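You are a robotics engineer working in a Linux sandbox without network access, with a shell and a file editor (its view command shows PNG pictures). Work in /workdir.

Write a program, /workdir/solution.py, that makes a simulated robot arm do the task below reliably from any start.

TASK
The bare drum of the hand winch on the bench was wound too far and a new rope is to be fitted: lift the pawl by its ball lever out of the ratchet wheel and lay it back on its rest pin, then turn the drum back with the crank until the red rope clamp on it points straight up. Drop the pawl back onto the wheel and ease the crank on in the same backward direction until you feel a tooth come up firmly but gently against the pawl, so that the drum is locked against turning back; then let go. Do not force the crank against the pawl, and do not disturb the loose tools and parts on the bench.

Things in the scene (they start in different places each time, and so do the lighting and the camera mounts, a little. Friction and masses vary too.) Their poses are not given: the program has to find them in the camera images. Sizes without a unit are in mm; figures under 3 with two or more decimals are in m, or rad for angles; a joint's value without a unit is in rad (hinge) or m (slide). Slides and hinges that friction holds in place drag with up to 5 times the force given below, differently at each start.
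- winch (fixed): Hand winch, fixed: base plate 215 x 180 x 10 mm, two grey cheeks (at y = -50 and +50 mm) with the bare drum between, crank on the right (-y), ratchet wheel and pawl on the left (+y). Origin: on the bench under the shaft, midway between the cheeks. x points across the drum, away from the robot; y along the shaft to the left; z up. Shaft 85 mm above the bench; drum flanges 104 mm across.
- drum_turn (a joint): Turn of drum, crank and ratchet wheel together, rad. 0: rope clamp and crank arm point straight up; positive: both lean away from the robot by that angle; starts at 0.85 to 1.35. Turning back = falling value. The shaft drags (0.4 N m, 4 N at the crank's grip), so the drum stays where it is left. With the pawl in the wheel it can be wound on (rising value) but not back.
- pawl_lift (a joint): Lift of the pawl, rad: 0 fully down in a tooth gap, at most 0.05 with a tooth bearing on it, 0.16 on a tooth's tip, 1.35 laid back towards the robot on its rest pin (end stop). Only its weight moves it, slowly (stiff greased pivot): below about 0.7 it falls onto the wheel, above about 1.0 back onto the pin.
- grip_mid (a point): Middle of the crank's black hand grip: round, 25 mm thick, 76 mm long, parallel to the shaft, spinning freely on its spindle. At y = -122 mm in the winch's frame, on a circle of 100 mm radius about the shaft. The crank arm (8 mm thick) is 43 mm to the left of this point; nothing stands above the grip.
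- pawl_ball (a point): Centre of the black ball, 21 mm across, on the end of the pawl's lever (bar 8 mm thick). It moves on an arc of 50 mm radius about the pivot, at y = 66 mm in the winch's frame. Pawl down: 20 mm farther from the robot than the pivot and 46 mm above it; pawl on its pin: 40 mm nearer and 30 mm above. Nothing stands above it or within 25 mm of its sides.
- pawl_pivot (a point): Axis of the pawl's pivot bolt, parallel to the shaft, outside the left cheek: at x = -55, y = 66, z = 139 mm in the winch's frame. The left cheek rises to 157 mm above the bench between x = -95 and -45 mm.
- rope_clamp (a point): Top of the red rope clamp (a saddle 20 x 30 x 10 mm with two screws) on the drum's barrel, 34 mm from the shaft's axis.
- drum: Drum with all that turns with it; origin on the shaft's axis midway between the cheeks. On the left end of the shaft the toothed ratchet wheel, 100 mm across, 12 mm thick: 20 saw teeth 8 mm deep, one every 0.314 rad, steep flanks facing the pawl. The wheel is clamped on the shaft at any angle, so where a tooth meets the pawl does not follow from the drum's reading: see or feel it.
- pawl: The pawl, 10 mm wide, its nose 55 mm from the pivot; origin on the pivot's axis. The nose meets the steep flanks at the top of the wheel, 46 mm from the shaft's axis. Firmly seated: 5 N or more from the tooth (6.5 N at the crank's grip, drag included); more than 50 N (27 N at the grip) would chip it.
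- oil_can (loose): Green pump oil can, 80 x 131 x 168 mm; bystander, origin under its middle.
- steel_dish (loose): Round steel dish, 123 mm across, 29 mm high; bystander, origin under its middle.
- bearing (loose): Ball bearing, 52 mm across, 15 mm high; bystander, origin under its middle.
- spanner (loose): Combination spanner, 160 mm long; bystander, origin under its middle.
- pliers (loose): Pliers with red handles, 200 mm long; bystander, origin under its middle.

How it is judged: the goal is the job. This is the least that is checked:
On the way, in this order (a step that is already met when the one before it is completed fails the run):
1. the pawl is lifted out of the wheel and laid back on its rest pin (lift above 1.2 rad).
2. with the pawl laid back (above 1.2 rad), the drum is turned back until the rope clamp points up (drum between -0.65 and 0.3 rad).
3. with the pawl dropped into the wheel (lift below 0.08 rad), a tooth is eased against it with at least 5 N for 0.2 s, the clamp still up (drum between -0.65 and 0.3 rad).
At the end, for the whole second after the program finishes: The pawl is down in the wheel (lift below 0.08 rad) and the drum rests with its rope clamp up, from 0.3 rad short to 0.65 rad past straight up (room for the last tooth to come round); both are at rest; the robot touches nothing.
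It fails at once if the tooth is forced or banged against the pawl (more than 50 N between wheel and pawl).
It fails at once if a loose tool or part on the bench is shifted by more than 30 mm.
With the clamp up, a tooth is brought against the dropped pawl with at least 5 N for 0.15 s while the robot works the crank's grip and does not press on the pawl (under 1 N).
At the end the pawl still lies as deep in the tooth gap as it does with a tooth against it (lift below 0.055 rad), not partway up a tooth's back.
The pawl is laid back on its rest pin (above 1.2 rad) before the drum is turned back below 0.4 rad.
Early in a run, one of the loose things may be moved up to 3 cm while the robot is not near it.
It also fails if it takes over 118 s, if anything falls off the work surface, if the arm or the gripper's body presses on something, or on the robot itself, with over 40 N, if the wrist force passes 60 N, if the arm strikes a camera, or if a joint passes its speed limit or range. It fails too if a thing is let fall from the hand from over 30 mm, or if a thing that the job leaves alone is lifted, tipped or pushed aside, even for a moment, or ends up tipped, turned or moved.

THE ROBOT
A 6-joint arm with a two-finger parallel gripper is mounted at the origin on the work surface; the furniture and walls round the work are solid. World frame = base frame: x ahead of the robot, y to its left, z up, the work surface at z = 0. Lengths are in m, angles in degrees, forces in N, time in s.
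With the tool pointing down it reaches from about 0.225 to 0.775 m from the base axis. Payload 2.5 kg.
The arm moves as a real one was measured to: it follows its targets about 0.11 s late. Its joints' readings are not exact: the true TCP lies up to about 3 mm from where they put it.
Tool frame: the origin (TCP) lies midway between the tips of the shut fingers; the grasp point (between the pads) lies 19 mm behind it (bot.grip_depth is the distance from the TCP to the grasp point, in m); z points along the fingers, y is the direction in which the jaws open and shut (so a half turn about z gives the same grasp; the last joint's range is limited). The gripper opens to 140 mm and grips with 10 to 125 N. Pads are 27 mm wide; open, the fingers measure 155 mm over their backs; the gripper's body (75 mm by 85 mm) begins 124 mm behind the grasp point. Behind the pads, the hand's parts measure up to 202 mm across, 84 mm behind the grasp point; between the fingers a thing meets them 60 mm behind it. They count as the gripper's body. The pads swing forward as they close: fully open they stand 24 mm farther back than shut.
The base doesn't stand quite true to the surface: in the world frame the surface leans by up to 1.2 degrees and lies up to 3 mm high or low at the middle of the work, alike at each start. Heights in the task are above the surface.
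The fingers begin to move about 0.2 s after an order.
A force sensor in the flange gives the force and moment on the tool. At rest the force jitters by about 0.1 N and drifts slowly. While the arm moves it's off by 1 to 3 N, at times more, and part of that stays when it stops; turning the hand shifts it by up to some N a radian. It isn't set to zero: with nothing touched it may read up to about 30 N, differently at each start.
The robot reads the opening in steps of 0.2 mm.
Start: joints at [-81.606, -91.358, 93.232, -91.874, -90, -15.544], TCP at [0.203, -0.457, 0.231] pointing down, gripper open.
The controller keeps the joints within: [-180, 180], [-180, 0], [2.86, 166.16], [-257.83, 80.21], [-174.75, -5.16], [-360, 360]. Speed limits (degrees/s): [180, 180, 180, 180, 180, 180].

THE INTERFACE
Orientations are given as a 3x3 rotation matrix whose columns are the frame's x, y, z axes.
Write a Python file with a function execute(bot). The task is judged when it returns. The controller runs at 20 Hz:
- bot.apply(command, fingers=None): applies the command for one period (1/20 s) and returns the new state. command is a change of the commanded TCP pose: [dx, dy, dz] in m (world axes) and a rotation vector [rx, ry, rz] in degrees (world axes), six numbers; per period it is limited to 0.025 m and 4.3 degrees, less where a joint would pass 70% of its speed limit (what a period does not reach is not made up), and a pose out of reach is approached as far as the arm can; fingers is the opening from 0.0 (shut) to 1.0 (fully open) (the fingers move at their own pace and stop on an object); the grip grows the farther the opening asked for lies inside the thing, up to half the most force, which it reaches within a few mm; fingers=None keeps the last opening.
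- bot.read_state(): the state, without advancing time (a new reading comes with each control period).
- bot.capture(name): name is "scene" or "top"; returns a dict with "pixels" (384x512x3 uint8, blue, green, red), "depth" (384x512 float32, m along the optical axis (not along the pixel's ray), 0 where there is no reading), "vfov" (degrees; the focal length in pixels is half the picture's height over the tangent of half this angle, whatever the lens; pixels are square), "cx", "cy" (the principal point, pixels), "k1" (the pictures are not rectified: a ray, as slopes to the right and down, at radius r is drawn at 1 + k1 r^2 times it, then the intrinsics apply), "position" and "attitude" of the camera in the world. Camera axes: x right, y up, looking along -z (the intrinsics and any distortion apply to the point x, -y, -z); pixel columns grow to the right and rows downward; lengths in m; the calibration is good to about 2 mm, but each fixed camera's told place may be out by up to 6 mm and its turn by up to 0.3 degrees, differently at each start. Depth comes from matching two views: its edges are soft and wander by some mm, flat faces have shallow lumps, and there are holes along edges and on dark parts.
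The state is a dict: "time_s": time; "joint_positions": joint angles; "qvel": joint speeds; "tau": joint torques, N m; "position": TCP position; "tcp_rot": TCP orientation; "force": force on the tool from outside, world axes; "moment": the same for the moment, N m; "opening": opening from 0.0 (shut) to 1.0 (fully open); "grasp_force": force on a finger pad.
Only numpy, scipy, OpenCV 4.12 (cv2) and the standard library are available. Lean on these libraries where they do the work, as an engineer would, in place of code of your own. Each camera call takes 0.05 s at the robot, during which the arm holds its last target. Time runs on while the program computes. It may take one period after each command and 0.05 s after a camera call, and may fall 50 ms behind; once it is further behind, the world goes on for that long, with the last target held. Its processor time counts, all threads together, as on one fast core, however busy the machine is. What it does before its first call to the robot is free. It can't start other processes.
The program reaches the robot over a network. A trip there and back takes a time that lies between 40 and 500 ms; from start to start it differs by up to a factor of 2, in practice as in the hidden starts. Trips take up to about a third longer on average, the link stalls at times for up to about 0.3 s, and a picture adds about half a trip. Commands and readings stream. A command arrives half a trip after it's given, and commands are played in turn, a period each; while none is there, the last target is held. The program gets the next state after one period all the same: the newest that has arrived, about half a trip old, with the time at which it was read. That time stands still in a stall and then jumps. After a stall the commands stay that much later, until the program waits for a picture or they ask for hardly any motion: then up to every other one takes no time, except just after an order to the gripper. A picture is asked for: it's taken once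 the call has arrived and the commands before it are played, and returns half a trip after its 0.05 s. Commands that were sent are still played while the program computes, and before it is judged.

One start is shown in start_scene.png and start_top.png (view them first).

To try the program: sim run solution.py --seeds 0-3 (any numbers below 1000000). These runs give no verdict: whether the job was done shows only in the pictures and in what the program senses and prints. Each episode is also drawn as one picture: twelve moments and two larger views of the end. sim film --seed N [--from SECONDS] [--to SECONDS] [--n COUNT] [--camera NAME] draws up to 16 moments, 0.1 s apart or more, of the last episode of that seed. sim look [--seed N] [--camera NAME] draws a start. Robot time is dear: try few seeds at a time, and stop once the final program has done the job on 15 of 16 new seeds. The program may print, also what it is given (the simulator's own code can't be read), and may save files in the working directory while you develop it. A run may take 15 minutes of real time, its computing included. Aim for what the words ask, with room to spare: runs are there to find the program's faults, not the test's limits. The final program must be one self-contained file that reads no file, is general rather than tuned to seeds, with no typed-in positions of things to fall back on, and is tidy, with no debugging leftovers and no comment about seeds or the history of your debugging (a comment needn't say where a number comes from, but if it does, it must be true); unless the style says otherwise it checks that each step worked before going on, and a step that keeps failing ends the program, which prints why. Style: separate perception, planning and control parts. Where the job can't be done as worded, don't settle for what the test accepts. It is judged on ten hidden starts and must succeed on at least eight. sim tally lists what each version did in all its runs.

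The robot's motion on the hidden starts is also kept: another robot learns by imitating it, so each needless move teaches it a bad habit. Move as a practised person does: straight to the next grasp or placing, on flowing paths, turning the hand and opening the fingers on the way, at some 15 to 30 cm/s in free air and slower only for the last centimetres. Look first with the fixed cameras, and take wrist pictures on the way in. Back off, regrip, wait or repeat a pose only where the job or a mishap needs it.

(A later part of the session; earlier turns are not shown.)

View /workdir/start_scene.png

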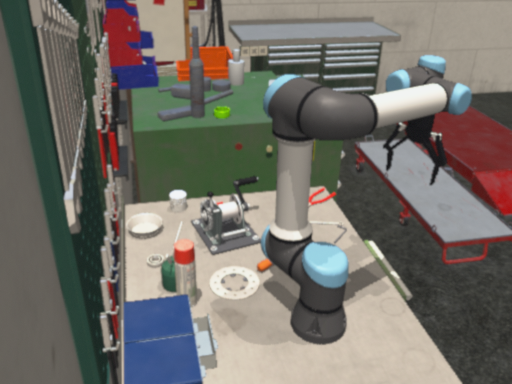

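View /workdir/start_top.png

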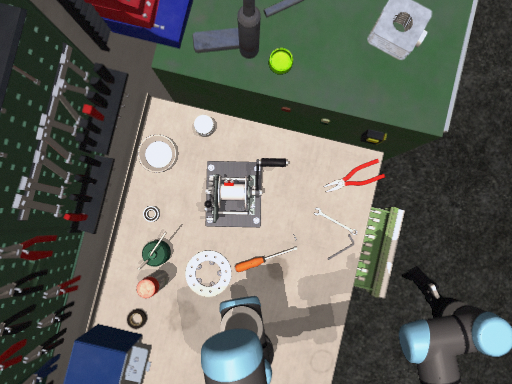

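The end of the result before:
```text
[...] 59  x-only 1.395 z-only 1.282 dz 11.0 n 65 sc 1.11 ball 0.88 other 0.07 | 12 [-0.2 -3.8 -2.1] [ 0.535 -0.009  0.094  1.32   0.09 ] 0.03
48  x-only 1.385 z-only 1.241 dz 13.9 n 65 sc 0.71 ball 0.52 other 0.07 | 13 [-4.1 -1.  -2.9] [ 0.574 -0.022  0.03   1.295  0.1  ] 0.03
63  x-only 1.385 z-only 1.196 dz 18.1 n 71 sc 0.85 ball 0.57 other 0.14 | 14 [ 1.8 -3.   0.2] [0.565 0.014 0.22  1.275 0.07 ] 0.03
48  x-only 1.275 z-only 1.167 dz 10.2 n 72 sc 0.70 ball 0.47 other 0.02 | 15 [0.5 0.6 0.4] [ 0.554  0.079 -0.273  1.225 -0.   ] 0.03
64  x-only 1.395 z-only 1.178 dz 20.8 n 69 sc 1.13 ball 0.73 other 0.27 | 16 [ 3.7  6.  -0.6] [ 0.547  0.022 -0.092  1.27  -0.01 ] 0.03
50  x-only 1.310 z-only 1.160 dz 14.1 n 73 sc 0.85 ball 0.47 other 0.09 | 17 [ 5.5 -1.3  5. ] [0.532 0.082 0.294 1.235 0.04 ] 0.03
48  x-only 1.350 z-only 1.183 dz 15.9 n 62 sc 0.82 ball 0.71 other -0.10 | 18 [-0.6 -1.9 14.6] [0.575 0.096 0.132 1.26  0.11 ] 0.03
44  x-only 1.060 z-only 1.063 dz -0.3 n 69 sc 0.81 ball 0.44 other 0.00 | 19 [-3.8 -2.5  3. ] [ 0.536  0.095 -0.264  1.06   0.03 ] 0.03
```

```bash
cd /workdir; python3 - <<'E'
s=open('solution.py').read()
s=s.replace("""    misfit = ((middles[:, 0] - seen[0]) / 0.001) ** 2
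""","""    sight = seen - winch.from_world(view.position)
    off_sight = (middles - seen) @ [1.0, 0.0, -sight[0] / sight[2]]
    misfit = off_sight ** 2
""").replace("misfit += ((middles[:, 2] + GRIP_RADIUS - np.median(ridge[:, 2])) / 0.003) ** 2","misfit += (middles[:, 2] + GRIP_RADIUS - np.median(ridge[:, 2])) ** 2")
s+='''

# ------------------------------------------------------------------- planning
# A hand pose is [x, y, z, tilt, twist, opening] in the winch's frame. With tilt
# and twist at zero the fingers point down and the jaws open across the drum; a
# positive tilt leans the hand towards the robot.

TRAVEL_HEIGHT = 0.230
TRAVEL_SPEED = 0.28
ARRIVAL_SPEED = 0.06
LEVER_SPEED = 0.05
ACCELERATION = 0.6
BALL_OPENING = 0.040
GRIP_OPENING = 0.044
LAID_BACK_LIFT = 1.27
DROP_LIFT = 0.40


def hand_pose(position, opening, tilt=0.0):
    return np.r_[position, tilt, 0.0, opening]


def backed_off(pose, height):
    """The pose drawn back along the fingers up to a height."""
    return pose + np.r_[radial(-pose[3]) * (height - pose[2]) / np.cos(pose[3]), 0, 0, 0]


def ball_pose(lift, depth, side):
    """Jaws round the ball, its centre `depth` behind the finger tips.

    side is +1 with the far pad on the ball, -1 with the near pad, 0 with neither.
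    The hand leans with the lever and keeps a little to the left of the cheek.
    """
    tilt = np.radians(30) * lift / LIFT_ON_PIN
    slack = BALL_OPENING / 2 - BALL_RADIUS
    position = ball_point(lift) - depth * radial(-tilt) + side * slack * backward(-tilt)
    return hand_pose(position + [0.0, 0.003, 0.0], BALL_OPENING, tilt)


def lever_stroke(start, end):
    """Swing the lever with one pad. The ball rolls towards the tip, so it can't bind."""
    side = np.sign(end - start)
    return [ball_pose(lift, depth, side)
            for lift, depth in zip(np.linspace(start, end, 8), np.linspace(0.015, 0.006, 8))]


def grip_pose(turn, grip_depth):
    return hand_pose(grip_point(turn) - grip_depth * UP, GRIP_OPENING)


def route_via_lever(start, lift_from, lift_to, goal):
    """Waypoints (pose, speed limit) from start, over the lever's stroke, to goal."""
    astride = ball_pose(lift_from, 0.012, 0)
    stroke = lever_stroke(lift_from, lift_to)
    clear = ball_pose(lift_to, -0.005, 0.7 * np.sign(lift_to - lift_from))
    route = [(start, TRAVEL_SPEED)]
    if start[2] < TRAVEL_HEIGHT - 0.01:
        route.append((backed_off(start, TRAVEL_HEIGHT), TRAVEL_SPEED))
    route += [(backed_off(astride, TRAVEL_HEIGHT), TRAVEL_SPEED), (astride, ARRIVAL_SPEED)]
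    route += [(pose, LEVER_SPEED) for pose in stroke]
    route += [(pose, TRAVEL_SPEED) for pose in
              (clear, backed_off(clear, TRAVEL_HEIGHT), backed_off(goal, TRAVEL_HEIGHT))]
    return route + [(goal, ARRIVAL_SPEED)]


def trajectory(route, blend=0.04):
    """One pose per period along a route, with rounded corners, from rest to rest."""
    knots = np.array([np.r_[pose, speed] for pose, speed in route])
    controls = [knots[0]]
    for a, b in zip(knots, knots[1:]):
        share = blend / max(np.linalg.norm((b - a)[:3]), 1e-9)
        if share < 0.25:
            controls += [a + 2 * share * (b - a), b - 2 * share * (b - a)]
        controls.append(b)
    spans = len(controls) - 2
    curve = interpolate.BSpline(np.r_[0, 0, np.arange(spans + 1), spans, spans], controls, 2)
    path = curve(np.linspace(0, spans, 25 * spans))

    # Turning counts as travel of the wrist.
    moves = np.diff(path[:, :5] * [1, 1, 1, 0.1, 0.1], axis=0)
    steps = np.linalg.norm(moves, axis=1) + 1e-9
    bend = np.linalg.norm(np.diff(moves / steps[:, None], axis=0), axis=1) / steps[1:]
    speed = np.minimum(path[:, 6], np.r_[0, np.sqrt(ACCELERATION / (bend + 1e-6)), 0])
    for i, step in enumerate(steps):
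        speed[i + 1] = min(speed[i + 1], np.sqrt(speed[i] ** 2 + 2 * ACCELERATION * step))
    for i, step in reversed(list(enumerate(steps))):
        speed[i] = min(speed[i], np.sqrt(speed[i + 1] ** 2 + 2 * ACCELERATION * step))
    times = np.r_[0, np.cumsum(2 * steps / (speed[1:] + speed[:-1]))]
    ticks = np.linspace(0, times[-1], int(np.ceil(times[-1] / PERIOD)) + 1)[1:]
    return interpolate.interp1d(times, path[:, :6], axis=0)(ticks)


# -------------------------------------------------------------------- control

HAND_DOWN = np.array([[0.0, -1.0, 0.0], [-1.0, 0.0, 0.0], [0.0, 0.0, -1.0]])


class Arm:
    """The robot, commanded and felt in the winch's frame."""

    def __init__(self, bot, winch):
        self.bot, self.winch = bot, winch
        self.state = bot.read_state()
        self.attitude = np.asarray(self.state["tcp_rot"])
        turned = Rotation.from_matrix(winch.axes.T @ self.attitude @ HAND_DOWN.T)
        twist, lean, _ = turned.as_euler("ZYX")
        self.pose = np.r_[self.position, -lean, twist, self.opening]
        self.force_zero = np.array(self.state["force"])

    @property
    def position(self):
        return self.winch.from_world(self.state["position"])

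    @property
    def opening(self):
        return self.state["opening"] * FULL_OPENING

    @property
    def force(self):
        return (self.state["force"] - self.force_zero) @ self.winch.axes

    def step(self, pose):
        """Command a pose for one period; tell whether a new reading came back."""
        turned = Rotation.from_euler("ZY", [pose[4], -pose[3]]).as_matrix()
        attitude = self.winch.axes @ turned @ HAND_DOWN
        turn = Rotation.from_matrix(attitude @ self.attitude.T).as_rotvec(degrees=True)
        move = self.winch.axes @ (pose[:3] - self.pose[:3])
        before = self.state["time_s"]
        self.state = self.bot.apply(np.r_[move, turn], fingers=pose[5] / FULL_OPENING)
        self.pose, self.attitude = np.array(pose), attitude
        return self.state["time_s"] > before
'''
open('solution.py','w').write(s)
E
cat > logw.py <<'E'

import pickle as _pk
class _Log:
    def __init__(s,b): s.b=b; s.grip_depth=b.grip_depth; s.rows=[]; s.caps=[]
    def read_state(s): return s.b.read_state()
    def apply(s,c,fingers=None):
        st=s.b.apply(c,fingers=fingers); s.rows.append((np.array(c),fingers,st)); return st
    def capture(s,n):
        c=s.b.capture(n); s.caps.append((len(s.rows),n,c)); return c
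_exec=execute
def execute(bot):
    l=_Log(bot); s0=bot.read_state()
    try: _exec(l)
    finally:
        l.capture('top'); l.capture('scene')
        tag='%.6f'%l.caps[0][2]['position'][0]; print('TAG',tag)
        _pk.dump((s0,l.rows,l.caps),open('data/log_%s.pkl'%tag,'wb'))
E
cat > run.sh <<'E'
#!/bin/bash
seeds=$1; shift; cat solution.py "$@" logw.py > dev.py
sim run dev.py --seeds $seeds > out.txt; grep -v TAG out.txt
awk '/^seed/{s=$2; sub(":","",s)} /TAG/{print "mv data/log_"$2".pkl data/l"s".pkl"}' out.txt | sh
E
chmod +x run.sh
cat > exp.py <<'E'
def execute(bot):
    v=View(bot.capture('top')); register_to_robot(v,bot.read_state()['joint_positions']); w=find_winch(v); th=find_turn(v,w)
    arm=Arm(bot,w); gd=bot.grip_depth
    def hold(n):
        for _ in range(n): arm.step(arm.pose)
    def look(): print('lift',find_lift(View(bot.capture('top'),v.correction),w),arm.state['time_s'])
    for p in trajectory(route_via_lever(arm.pose,0.03,LAID_BACK_LIFT,grip_pose(th,gd))): arm.step(p)
    look(); hold(5); arm.force_zero=arm.state['force'].copy()
    off=np.zeros(3)
    def go(th,o,ax):
        nonlocal off
        f=arm.force
        for a in ax: off=off+a*np.clip(a@f*0.00015,-.004,.004)*PERIOD
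        p=grip_pose(th,gd); p[:3]+=off; p[5]=o; arm.step(p)
    I=np.eye(3)
    for o in np.r_[np.linspace(.034,.021,20),[.021]*15]: go(th,o,I)
    while th>0: th-=.015; go(th,.021,[I[1],radial(th)])
    hold(15)
    for _ in range(12): go(th,.044,[])
    for p in trajectory(route_via_lever(arm.pose,1.35,DROP_LIFT,arm.pose)): arm.step(p)
    look(); hold(5); arm.force_zero=arm.state['force'].copy()
    for o in np.r_[np.linspace(.034,.021,10),[.021]*15]: go(th,o,I)
    F=[]
    while th>-.4:
        th-=.0015; go(th,.021,[I[1],radial(th)]); F.append(-arm.force@backward(th))
        if F[-1]>24 or (len(F)>40 and F[-1]>np.median(F)+6): break
    hold(20)
    for _ in range(15): go(th,.044,[])
    for _ in range(15): arm.step(arm.pose+[0,0,.004,0,0,0])
E
cat > show.py <<'E'
import sys,pickle
from solution import *
def load(s):
    s0,rows,caps=pickle.load(open(f'data/l{s}.pkl','rb'))
    v=View(caps[0][2]); register_to_robot(v,s0['joint_positions']); w=find_winch(v)
    g=lambda k:np.array([r[2][k] for r in rows])
    return dict(cmd=w.from_world(s0['position']+np.cumsum([r[0][:3] for r in rows],0))*1e3,pos=w.from_world(g('position'))*1e3,F=(g('force')-s0['force'])@w.axes,t=g('time_s'),o=g('opening')*140,oc=np.array([r[1] for r in rows])*140,gf=g('grasp_force'),caps=caps,w=w,v=v)
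if __name__=='__main__':
  if sys.argv[1]=='t':
    d=load(sys.argv[2]); a,b,k=map(float,sys.argv[3:6])
    for i in np.nonzero((d['t']>=a)&(d['t']<=b))[0][::int(k)]:
        print(('%d %.2f | '+'%.1f %.1f %.1f | '*3+'%.1f %.1f %.0f')%(i,d['t'][i],*d['cmd'][i],*d['pos'][i],*d['F'][i],d['oc'][i],d['o'][i],d['gf'][i]))
  else:
    ims=[]
    for s in sys.argv[1:]:
        d=load(s); H=330; im=np.full((H,1600,3),255,'u1'); k=1600/(d['t'][-1]+.5)
        for y in range(-20,40,10): cv2.line(im,(0,200-5*y),(1600,200-5*y),(200,)*3 if y else (0,0,0)); cv2.putText(im,str(y),(0,200-5*y),0,.4,0)
        for t in range(int(d['t'][-1])+1): cv2.line(im,(int(t*k),0),(int(t*k),H),(220,)*3); cv2.putText(im,str(t),(int(t*k),H-3),0,.4,0)
        for y,c in [(d['F'][:,0],(0,0,255)),(d['F'][:,1],(0,160,0)),(d['F'][:,2],(255,0,0)),(d['o']/2,(0,160,255)),(d['pos'][:,0]/5,(150,150,150)),(d['gf']/5,(255,0,255))]:
            cv2.polylines(im,[np.c_[d['t']*k,200-5*y].astype('i4')],False,c,1,16)
        cv2.putText(im,'seed '+s,(30,15),0,.5,0); ims.append(im)
    cv2.imwrite('pics/p.png',np.vstack(ims))
E
./run.sh 0-1 exp.py; python3 show.py 0 1; ls pics
```

View /workdir/pics/p.png

```text
seed 0: ran (35.12 s)
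  peaks (forces smoothed over 0.04 s; joint_speed as a share of its limit): {'wrist_N': 21.84, 'joint_speed': 0.32}
  printed:
    lift 1.2899999999999991 7.85
    lift 0.06999999999999992 20.575
seed 1: ran (32.08 s)
  peaks (forces smoothed over 0.04 s; joint_speed as a share of its limit): {'wrist_N': 22.69, 'joint_speed': 0.32}
  printed:
    lift 1.2599999999999993 7.7833
    lift -5.551115123125783e-17 20.3167
seed 0 drawn, picture: /workdir/pics/film_22_0.png
seed 1 drawn, picture: /workdir/pics/film_22_1.png
2 run
c.png
film_22_0.png
film_22_1.png
p.png
scenes.png
tops.png
```

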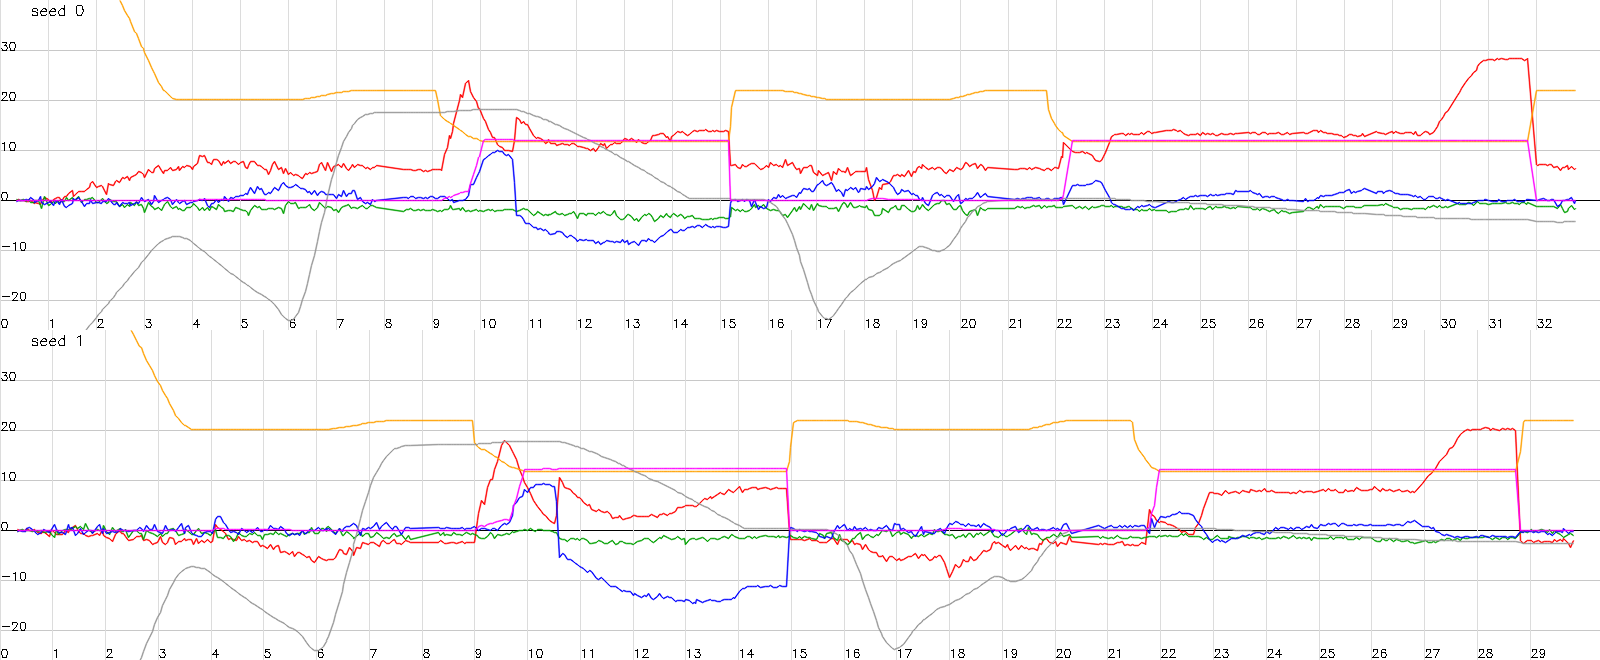

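```bash
cd /workdir; python3 show.py t 0 7.3 11.2 2; echo; python3 show.py t 0 11.2 15.3 6; echo; python3 show.py t 0 17.5 19.3 2; echo; python3 show.py t 0 21.5 23.3 2; echo; python3 show.py t 0 29.7 32.3 3; echo;  python3 show.py t 1 3.5 6 2;python3 show.py t 1 8.8 10.6 2; python3 show.py t 1 17.7 18.4 1; python3 t.py | cut -c 85-
```

View /workdir/pics/film_22_0.png

```text
139 7.32 | 86.5 -120.9 156.2 | 71.7 -107.8 220.4 | 6.7 -1.7 1.2 | 44.0 43.7 0
141 7.39 | 87.1 -121.5 143.6 | 76.9 -112.3 210.3 | 6.5 -1.5 1.9 | 44.0 43.7 0
143 7.50 | 87.5 -121.8 133.1 | 82.3 -117.1 190.4 | 6.9 -1.4 0.5 | 44.0 43.8 0
145 7.61 | 87.6 -121.9 124.4 | 85.1 -119.7 171.1 | 6.3 -1.6 -0.7 | 44.0 44.0 0
147 7.71 | 87.7 -122.0 120.0 | 86.4 -120.9 156.1 | 6.1 -1.2 -0.8 | 44.0 44.0 0
149 7.80 | 87.7 -122.0 116.1 | 87.0 -121.4 144.5 | 6.5 -1.3 -0.2 | 44.0 44.0 0
151 8.40 | 87.7 -122.0 114.2 | 87.7 -122.0 114.2 | 6.0 -2.2 0.5 | 44.0 44.0 0
153 8.51 | 87.7 -122.0 114.2 | 87.7 -122.0 114.2 | 6.0 -1.9 0.4 | 44.0 44.0 0
155 8.61 | 87.7 -122.0 114.2 | 87.7 -122.0 114.2 | 5.9 -2.1 0.7 | 44.0 44.0 0
157 8.72 | 87.7 -122.0 114.2 | 87.7 -122.0 114.2 | 6.1 -1.9 0.4 | 33.3 44.0 0
159 8.82 | 87.7 -122.0 114.2 | 87.7 -122.0 114.2 | 5.7 -2.0 0.3 | 31.9 44.0 0
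161 8.90 | 87.7 -122.0 114.2 | 87.7 -122.0 114.2 | 5.8 -2.1 0.4 | 30.6 44.0 0
163 9.02 | 87.7 -122.0 114.2 | 87.7 -122.0 114.2 | 6.1 -1.9 0.6 | 29.2 44.0 0
165 9.12 | 87.7 -122.0 114.2 | 87.7 -122.0 114.2 | 6.1 -2.2 0.2 | 27.8 40.0 0
167 9.19 | 87.7 -122.0 114.2 | 87.7 -122.0 114.2 | 5.9 -2.3 0.7 | 26.5 33.4 0
169 9.32 | 87.7 -122.0 114.2 | 88.1 -122.0 114.4 | 10.6 -1.9 0.3 | 25.1 31.4 2
171 9.38 | 87.8 -122.0 114.2 | 88.4 -122.0 114.5 | 12.2 -1.1 -0.0 | 23.7 30.7 3
173 9.45 | 87.9 -122.0 114.2 | 88.7 -122.0 114.6 | 15.3 -1.9 -0.5 | 22.4 29.7 5
175 9.60 | 88.1 -122.0 114.2 | 89.3 -122.1 115.0 | 21.2 -2.1 -0.2 | 21.0 27.7 8
177 9.70 | 88.3 -122.0 114.1 | 89.7 -122.1 115.2 | 23.3 -2.2 0.2 | 21.0 26.4 9
179 9.81 | 88.6 -122.0 114.1 | 90.0 -122.1 115.4 | 21.6 -2.2 3.1 | 21.0 25.2 17
181 9.92 | 88.8 -122.0 114.2 | 90.0 -122.1 115.4 | 19.6 -1.9 4.6 | 21.0 24.4 34
183 9.99 | 89.0 -122.0 114.2 | 90.1 -122.1 115.5 | 18.3 -2.1 5.7 | 21.0 23.9 43
185 10.12 | 89.2 -122.0 114.3 | 90.2 -122.0 115.5 | 15.8 -2.0 8.3 | 21.0 23.2 60
187 10.22 | 89.3 -122.0 114.4 | 90.2 -122.0 115.5 | 13.4 -2.1 9.1 | 21.0 23.2 60
189 10.29 | 89.4 -122.0 114.6 | 90.3 -122.0 115.5 | 12.5 -2.3 9.5 | 21.0 23.2 60
191 10.41 | 88.8 -122.0 116.0 | 90.3 -122.0 115.5 | 10.7 -2.1 9.7 | 21.0 23.2 60
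193 10.52 | 87.4 -122.0 118.6 | 90.4 -122.0 115.6 | 10.0 -1.9 9.1 | 21.0 23.2 60
195 10.60 | 85.9 -122.0 121.2 | 90.4 -122.0 115.6 | 10.0 -1.9 9.0 | 21.0 23.2 60
197 10.71 | 84.3 -122.0 123.8 | 90.3 -122.0 115.7 | 11.8 -2.1 3.5 | 21.0 23.2 60
199 10.82 | 82.7 -122.0 126.3 | 89.4 -122.1 117.0 | 16.0 -2.1 -3.2 | 21.0 23.2 60
201 10.91 | 80.9 -122.0 128.7 | 88.1 -122.1 119.2 | 15.8 -1.7 -4.0 | 21.0 23.2 60
203 10.98 | 79.1 -122.0 131.1 | 86.9 -122.1 121.1 | 15.0 -2.0 -4.7 | 21.0 23.2 60
205 11.12 | 77.1 -122.0 133.4 | 84.6 -122.1 124.3 | 12.9 -3.1 -5.4 | 21.0 23.2 59
207 11.20 | 75.1 -122.0 135.6 | 83.1 -122.1 126.3 | 12.5 -2.2 -5.8 | 21.0 23.2 59

207 11.20 | 75.1 -122.0 135.6 | 83.1 -122.1 126.3 | 12.5 -2.2 -5.8 | 21.0 23.2 59
213 11.47 | 68.6 -122.0 141.9 | 78.0 -122.1 132.5 | 11.3 -2.8 -7.0 | 21.0 23.2 59
219 11.82 | 61.6 -122.0 147.4 | 70.5 -122.2 139.9 | 11.1 -2.9 -7.5 | 21.0 23.2 59
225 12.07 | 54.0 -122.1 152.3 | 64.6 -122.2 144.8 | 10.7 -2.7 -7.9 | 21.0 23.2 59
231 12.41 | 46.0 -122.1 156.4 | 56.5 -122.3 150.3 | 9.7 -3.0 -8.7 | 21.0 23.2 59
237 12.71 | 37.6 -122.1 159.7 | 48.6 -122.3 154.6 | 11.2 -3.0 -8.3 | 21.0 23.2 59
243 13.02 | 29.0 -122.2 162.2 | 40.2 -122.3 158.3 | 12.3 -3.6 -8.6 | 21.0 23.2 59
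249 13.30 | 20.2 -122.2 163.9 | 32.4 -122.4 160.9 | 12.1 -4.3 -9.0 | 21.0 23.2 59
255 13.59 | 11.2 -122.3 164.8 | 24.0 -122.4 163.0 | 12.9 -3.5 -8.1 | 21.0 23.2 59
261 13.91 | 2.2 -122.3 164.9 | 14.8 -122.5 164.4 | 12.7 -3.1 -6.3 | 21.0 23.2 59
267 14.21 | 0.7 -122.3 164.9 | 5.8 -122.6 164.9 | 13.7 -3.1 -6.1 | 21.0 23.2 59
273 14.53 | 0.7 -122.3 164.9 | 1.3 -122.6 164.9 | 13.7 -3.7 -5.1 | 21.0 23.2 60
279 14.82 | 0.7 -122.3 164.9 | 1.3 -122.6 164.9 | 13.8 -3.7 -5.4 | 44.0 23.2 60
285 15.12 | 0.7 -122.3 164.9 | 1.3 -122.6 164.9 | 13.9 -3.7 -5.5 | 44.0 23.2 60

333 17.52 | -84.0 69.0 159.3 | -104.7 69.0 185.0 | 5.8 -1.0 1.5 | 40.0 40.0 0
335 17.61 | -79.5 69.0 161.3 | -98.7 69.0 175.3 | 5.5 -0.7 2.1 | 40.0 40.0 0
337 17.72 | -77.1 69.0 164.5 | -92.8 69.0 166.7 | 4.9 -0.5 2.6 | 40.0 40.0 0
339 17.82 | -74.9 69.0 167.6 | -88.1 69.0 161.4 | 5.7 -1.5 2.5 | 40.0 40.0 0
341 17.90 | -72.4 69.0 170.5 | -84.6 68.9 159.8 | 5.7 -1.0 1.7 | 40.0 40.0 0
343 18.02 | -69.6 69.0 173.2 | -80.0 69.0 161.4 | 5.7 -1.5 2.1 | 40.0 40.0 0
345 18.09 | -66.7 69.0 175.6 | -77.9 69.0 163.6 | 4.2 -2.0 2.1 | 40.0 40.0 1
347 18.21 | -63.5 69.0 177.8 | -75.2 69.1 167.1 | -0.1 -3.0 3.4 | 40.0 40.0 2
349 18.31 | -60.2 69.0 179.7 | -72.7 69.1 170.1 | 2.5 -3.1 3.7 | 40.0 40.0 1
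351 18.38 | -56.7 69.0 181.3 | -70.8 69.1 172.0 | 3.1 -1.7 4.0 | 40.0 40.0 1
353 18.50 | -53.1 69.0 182.6 | -67.1 69.1 175.1 | 3.3 -2.5 3.4 | 40.0 40.0 1
355 18.62 | -49.5 69.0 183.6 | -63.4 69.1 177.8 | 4.9 -1.5 2.4 | 40.0 40.0 1
357 18.70 | -46.0 69.0 184.7 | -61.6 69.0 178.8 | 5.0 -1.8 1.2 | 40.0 40.0 0
359 18.78 | -46.2 69.0 189.3 | -59.2 69.1 180.1 | 5.1 -1.1 2.1 | 40.0 40.0 0
361 18.93 | -49.1 69.0 199.5 | -54.2 69.0 182.2 | 5.9 -1.8 1.8 | 40.0 40.0 0
363 19.02 | -51.4 69.0 212.1 | -50.9 69.0 183.2 | 5.7 -2.3 1.3 | 40.0 40.0 0
365 19.12 | -51.9 66.6 220.2 | -47.4 69.0 184.3 | 6.4 -1.0 1.0 | 40.1 40.0 0
367 19.19 | -50.5 58.1 226.2 | -46.2 68.9 186.4 | 6.2 -1.4 -0.1 | 40.2 40.0 0
369 19.27 | -46.6 42.7 229.5 | -47.0 68.9 190.9 | 6.4 -1.8 -0.8 | 40.5 40.0 0

403 21.52 | 0.7 -122.3 164.9 | 0.7 -122.3 164.9 | 6.3 -1.2 0.3 | 29.7 44.0 0
405 21.65 | 0.7 -122.3 164.9 | 0.7 -122.3 164.9 | 6.2 -1.1 0.4 | 26.8 44.0 0
407 21.75 | 0.7 -122.3 164.9 | 0.7 -122.3 164.9 | 6.0 -1.0 0.1 | 23.9 44.0 0
409 21.84 | 0.7 -122.3 164.9 | 0.7 -122.3 164.9 | 6.3 -1.4 0.3 | 21.0 36.4 0
411 21.96 | 0.7 -122.3 164.9 | 0.7 -122.3 164.9 | 6.5 -1.1 0.3 | 21.0 30.5 0
413 22.04 | 0.7 -122.3 164.9 | 0.7 -122.3 164.9 | 6.2 -1.4 0.3 | 21.0 28.2 0
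415 22.12 | 0.7 -122.3 164.9 | 1.0 -122.3 165.0 | 8.4 -1.5 0.0 | 21.0 26.9 1
417 22.15 | 0.8 -122.3 164.9 | 1.2 -122.3 165.1 | 11.5 -1.3 -1.0 | 21.0 25.7 5
419 22.34 | 0.8 -122.3 164.9 | 1.3 -122.3 165.3 | 9.7 -1.2 2.9 | 21.0 23.2 59
421 22.45 | 0.9 -122.3 164.9 | 1.3 -122.3 165.3 | 9.4 -1.4 3.1 | 21.0 23.2 59
423 22.54 | 0.9 -122.3 164.9 | 1.3 -122.3 165.3 | 9.7 -1.7 2.9 | 21.0 23.2 59
425 22.62 | 0.8 -122.3 165.0 | 1.3 -122.3 165.3 | 9.6 -1.5 3.1 | 21.0 23.2 59
427 22.75 | 0.5 -122.3 165.0 | 1.3 -122.3 165.3 | 8.9 -1.2 3.3 | 21.0 23.2 59
429 22.81 | 0.2 -122.3 165.1 | 1.3 -122.3 165.3 | 7.9 -1.5 4.0 | 21.0 23.2 59
431 22.94 | -0.1 -122.3 165.1 | 1.3 -122.3 165.3 | 7.9 -1.1 3.6 | 21.0 23.2 59
433 23.03 | -0.4 -122.3 165.1 | 1.3 -122.3 165.3 | 9.6 -1.4 2.0 | 21.0 23.2 59
435 23.14 | -0.7 -122.3 165.1 | 1.2 -122.3 165.4 | 12.6 -1.2 -0.5 | 21.0 23.2 59
437 23.21 | -1.0 -122.3 165.1 | 1.1 -122.3 165.4 | 13.1 -1.3 -1.0 | 21.0 23.2 59

566 29.70 | -20.1 -122.3 162.1 | -17.5 -122.4 163.0 | 13.7 -1.9 0.2 | 21.0 23.2 59
569 29.85 | -20.5 -122.3 161.9 | -18.0 -122.4 162.9 | 13.6 -1.2 0.6 | 21.0 23.2 59
572 29.98 | -21.0 -122.3 161.8 | -18.2 -122.4 162.9 | 15.7 -1.1 0.6 | 21.0 23.2 59
575 30.12 | -21.4 -122.3 161.6 | -18.4 -122.4 162.8 | 17.4 -1.3 -0.1 | 21.0 23.2 59
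578 30.15 | -21.8 -122.3 161.5 | -18.4 -122.4 162.8 | 17.7 -1.5 0.1 | 21.0 23.2 59
581 30.42 | -21.9 -122.3 161.4 | -18.8 -122.4 162.8 | 21.9 -0.9 -0.7 | 21.0 23.2 59
584 30.59 | -21.9 -122.3 161.4 | -19.0 -122.4 162.7 | 24.3 -0.5 -0.8 | 21.0 23.2 59
587 30.75 | -21.9 -122.3 161.4 | -19.2 -122.4 162.7 | 25.9 -0.6 -0.3 | 21.0 23.2 59
590 30.90 | -21.9 -122.3 161.4 | -19.4 -122.4 162.6 | 27.9 -0.6 -0.1 | 21.0 23.2 59
593 31.00 | -21.9 -122.3 161.4 | -19.4 -122.4 162.6 | 28.0 -0.9 -0.1 | 21.0 23.2 59
596 31.19 | -21.9 -122.3 161.4 | -19.4 -122.4 162.6 | 28.3 -0.7 -0.4 | 21.0 23.2 59
599 31.35 | -21.9 -122.3 161.4 | -19.4 -122.4 162.6 | 28.1 -0.5 -0.3 | 21.0 23.2 59
602 31.50 | -21.9 -122.3 161.4 | -19.4 -122.4 162.6 | 28.3 -0.5 -0.2 | 44.0 23.2 59
605 31.65 | -21.9 -122.3 161.4 | -19.4 -122.4 162.6 | 28.3 -0.9 -0.2 | 44.0 23.2 59
608 31.80 | -21.9 -122.3 161.4 | -19.4 -122.4 162.6 | 28.2 -0.9 0.0 | 44.0 23.2 59
611 31.82 | -21.9 -122.3 161.4 | -19.4 -122.4 162.6 | 28.3 -0.6 0.1 | 44.0 23.2 59
614 32.08 | -21.9 -122.3 161.4 | -21.9 -122.3 161.4 | 7.0 -1.3 0.2 | 44.0 44.0 0
617 32.23 | -21.9 -122.3 173.4 | -21.9 -122.3 161.4 | 7.0 -1.2 -0.1 | 44.0 44.0 0

64 3.52 | -40.0 69.0 172.6 | -38.7 65.1 215.0 | -2.1 0.1 0.5 | 40.0 41.7 0
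66 3.63 | -44.4 69.0 171.2 | -36.9 68.4 201.7 | -2.0 -0.9 -0.6 | 40.0 40.3 0
68 3.73 | -48.8 69.0 171.6 | -37.0 68.9 189.6 | -1.7 -0.2 -1.0 | 40.0 40.0 0
70 3.83 | -52.3 69.0 173.0 | -38.0 69.0 179.6 | -2.1 -0.7 -1.3 | 40.0 40.0 0
72 3.93 | -56.0 69.0 174.1 | -40.6 69.0 173.3 | -1.9 -0.6 -0.3 | 40.0 40.0 0
74 4.03 | -59.7 69.0 174.9 | -44.5 68.9 171.5 | -2.3 -0.4 -0.7 | 40.0 40.0 0
76 4.12 | -63.5 69.0 175.3 | -47.8 68.9 172.2 | 0.5 -1.5 2.8 | 40.0 40.0 1
78 4.23 | -67.3 69.0 175.4 | -51.9 68.9 173.4 | -0.3 -1.8 1.5 | 40.0 40.0 1
80 4.33 | -71.1 69.0 175.2 | -55.5 68.9 174.2 | -2.0 -1.1 0.1 | 40.0 40.0 1
82 4.42 | -74.9 69.0 174.6 | -59.4 69.0 174.8 | -2.0 -2.3 -0.4 | 40.0 40.0 0
84 4.53 | -78.6 69.0 173.7 | -63.2 69.0 175.3 | -1.3 -0.6 -0.9 | 40.0 40.0 0
86 4.62 | -82.2 69.0 172.5 | -67.0 69.0 175.4 | -1.8 -1.4 -0.1 | 40.0 40.0 0
88 4.73 | -85.7 69.0 170.9 | -71.1 69.0 175.1 | -2.2 -0.8 -0.1 | 40.0 40.0 0
90 4.83 | -89.0 69.0 169.1 | -74.6 69.0 174.6 | -2.4 -0.4 -0.0 | 40.0 40.0 0
92 4.93 | -92.2 69.0 167.0 | -78.6 69.0 173.6 | -3.4 -1.1 -0.3 | 40.0 40.0 0
94 5.01 | -95.2 69.0 164.6 | -81.3 69.0 172.7 | -3.4 -0.9 0.1 | 40.0 40.0 0
96 5.12 | -98.2 69.0 164.1 | -85.4 69.0 171.0 | -2.8 -0.8 0.8 | 40.0 40.0 0
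98 5.22 | -100.6 69.0 169.8 | -88.7 69.0 169.2 | -3.4 -0.2 0.2 | 40.0 40.0 0
100 5.33 | -105.8 69.0 181.0 | -91.9 69.0 167.1 | -4.4 -0.8 0.7 | 40.0 40.0 0
102 5.42 | -114.0 69.0 196.8 | -95.0 69.0 164.9 | -4.5 -1.3 -0.6 | 40.0 40.0 0
104 5.54 | -120.4 68.2 210.6 | -98.7 69.0 165.2 | -4.4 -0.7 -0.8 | 40.0 40.0 0
106 5.63 | -121.4 64.7 219.9 | -101.5 69.0 170.9 | -4.6 -0.7 -0.7 | 40.1 40.0 0
108 5.73 | -117.5 58.3 226.2 | -106.7 69.0 182.1 | -4.8 -0.1 -0.2 | 40.2 40.0 0
110 5.82 | -107.7 48.0 229.7 | -112.8 69.0 194.6 | -5.6 -0.6 -0.6 | 40.4 40.0 0
112 5.91 | -92.2 34.2 230.0 | -118.4 68.2 207.4 | -6.1 0.4 -0.0 | 40.7 40.0 0
160 8.80 | 85.5 -122.0 118.1 | 85.5 -122.0 118.1 | -2.8 -0.7 0.1 | 30.6 44.0 0
162 8.91 | 85.5 -122.0 118.1 | 85.5 -122.0 118.1 | -2.5 -0.8 0.2 | 29.2 44.0 0
164 9.00 | 85.5 -122.0 118.1 | 85.5 -122.0 118.1 | -2.4 -0.9 0.6 | 27.8 35.2 0
166 9.07 | 85.5 -122.0 118.1 | 86.0 -122.0 118.3 | 3.4 -1.5 -0.1 | 26.5 32.9 3
168 9.18 | 85.6 -122.0 118.1 | 86.3 -122.0 118.5 | 5.0 -1.6 0.3 | 25.1 32.0 4
170 9.29 | 85.8 -122.0 118.1 | 86.8 -122.1 118.7 | 10.1 -0.6 -0.1 | 23.7 30.5 7
172 9.38 | 86.0 -122.0 118.1 | 87.2 -122.1 118.9 | 12.0 -1.7 0.3 | 22.4 29.5 7
174 9.51 | 86.2 -122.0 118.1 | 87.8 -122.1 119.2 | 17.0 -1.1 0.9 | 21.0 27.6 10
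176 9.61 | 86.5 -122.0 118.1 | 88.1 -122.1 119.4 | 17.5 -0.6 1.2 | 21.0 26.2 10
178 9.71 | 86.8 -122.0 118.1 | 88.2 -122.1 119.4 | 15.6 -0.3 3.0 | 21.0 25.1 18
180 9.79 | 87.1 -122.0 118.1 | 88.3 -122.0 119.5 | 14.0 -0.4 5.4 | 21.0 24.6 32
182 9.91 | 87.3 -122.0 118.2 | 88.4 -122.1 119.5 | 10.6 -0.1 6.7 | 21.0 23.7 53
184 10.00 | 87.5 -122.0 118.3 | 88.4 -122.0 119.6 | 8.6 -0.0 7.6 | 21.0 23.4 61
186 10.12 | 87.6 -122.0 118.4 | 88.5 -122.0 119.6 | 5.9 -0.1 8.5 | 21.0 23.4 61
188 10.19 | 87.8 -122.0 118.6 | 88.6 -122.0 119.6 | 4.8 0.2 9.1 | 21.0 23.4 61
190 10.30 | 87.1 -122.0 119.9 | 88.6 -122.0 119.6 | 3.0 -0.2 9.2 | 21.0 23.4 61
192 10.41 | 85.6 -122.0 122.5 | 88.7 -122.0 119.6 | 2.0 -0.1 9.2 | 21.0 23.4 61
194 10.52 | 84.0 -121.9 125.1 | 88.7 -122.0 119.6 | 1.3 -0.5 8.8 | 21.0 23.4 61
338 17.72 | -70.9 69.0 171.9 | -81.1 69.0 160.7 | -5.3 0.1 -0.8 | 40.0 40.0 0
339 17.76 | -69.5 69.0 173.2 | -79.7 69.0 161.7 | -5.4 -0.3 -0.1 | 40.0 40.0 0
340 17.79 | -68.1 69.0 174.5 | -78.7 69.0 162.5 | -5.1 -0.4 0.1 | 40.0 40.0 0
341 17.83 | -66.6 69.0 175.7 | -77.7 69.0 163.7 | -5.2 -0.1 0.3 | 40.0 40.0 0
342 17.90 | -65.0 69.0 176.8 | -76.1 69.0 165.7 | -6.4 -0.9 -0.7 | 40.0 40.0 1
343 17.94 | -63.4 69.0 177.8 | -75.2 69.0 166.9 | -7.8 -1.0 0.3 | 40.0 40.0 1
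344 17.99 | -61.8 69.0 178.8 | -74.0 69.0 168.4 | -9.4 -1.1 1.3 | 40.0 40.0 2
345 18.05 | -60.1 69.0 179.7 | -72.6 69.0 170.1 | -8.2 -0.8 1.1 | 40.0 40.0 1
346 18.12 | -58.3 69.0 180.6 | -70.7 69.1 172.0 | -6.9 -1.8 1.7 | 40.0 40.0 1
347 18.16 | -56.6 69.0 181.3 | -69.5 69.1 173.1 | -7.5 -1.3 1.6 | 40.0 40.0 1
348 18.21 | -54.8 69.0 182.0 | -68.0 69.1 174.4 | -7.3 -1.3 1.1 | 40.0 40.0 1
349 18.26 | -53.0 69.0 182.6 | -66.5 69.1 175.6 | -5.8 -0.9 1.1 | 40.0 40.0 1
350 18.31 | -51.1 69.0 183.2 | -64.9 69.1 176.7 | -6.3 -1.4 0.8 | 40.0 40.0 1
351 18.36 | -49.3 69.0 183.6 | -63.3 69.1 177.8 | -6.3 -0.6 1.2 | 40.0 40.0 1
352 18.39 | -47.4 69.0 184.0 | -62.2 69.1 178.5 | -5.4 -0.8 1.0 | 40.0 40.0 1
1 -2.4] [ 0.538  0.072 -0.273  1.07   0.09 ] 0.04
-1.] [ 0.564  0.083 -0.02   1.025  0.06 ] 0.03
  -4.3] [ 0.526  0.004 -0.244  1.2    0.13 ] 0.03
9 -4.8] [ 0.511 -0.005  0.055  0.925  0.09 ] 0.03
1.6 10. ] [ 0.574  0.033 -0.255  1.215  0.06 ] 0.03
0.6  1.5] [ 0.562  0.073 -0.13   0.93   0.06 ] 0.03
  -0.4] [ 0.545  0.011 -0.073  1.35   0.03 ] 0.03
.2  2. ] [ 0.55   0.089 -0.161  1.04   0.08 ] 0.03
.5 -3.8] [ 0.512  0.046 -0.223  1.04   0.04 ] 0.03
.3 -1.1] [ 0.557 -0.028 -0.192  1.27   0.09 ] 0.03
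.7  3.2] [ 0.574 -0.008 -0.212  1.15  -0.02 ] 0.03
.7 -1.5] [ 0.514  0.031 -0.281  0.98  -0.02 ] 0.04
3.8 -2.1] [ 0.535 -0.009  0.094  1.285  0.09 ] 0.03
1.  -2.9] [ 0.574 -0.022  0.03   1.245  0.1  ] 0.03
3.   0.2] [0.565 0.014 0.22  1.2   0.07 ] 0.03
6 0.4] [ 0.554  0.079 -0.273  1.17  -0.   ] 0.03
6.  -0.6] [ 0.547  0.022 -0.092  1.185 -0.01 ] 0.03
1.3  5. ] [0.532 0.082 0.294 1.165 0.04 ] 0.03
-1.9 14.6] [0.575 0.096 0.132 1.185 0.11 ] 0.03
2.5  3. ] [ 0.536  0.095 -0.264  1.065  0.03 ] 0.04
```

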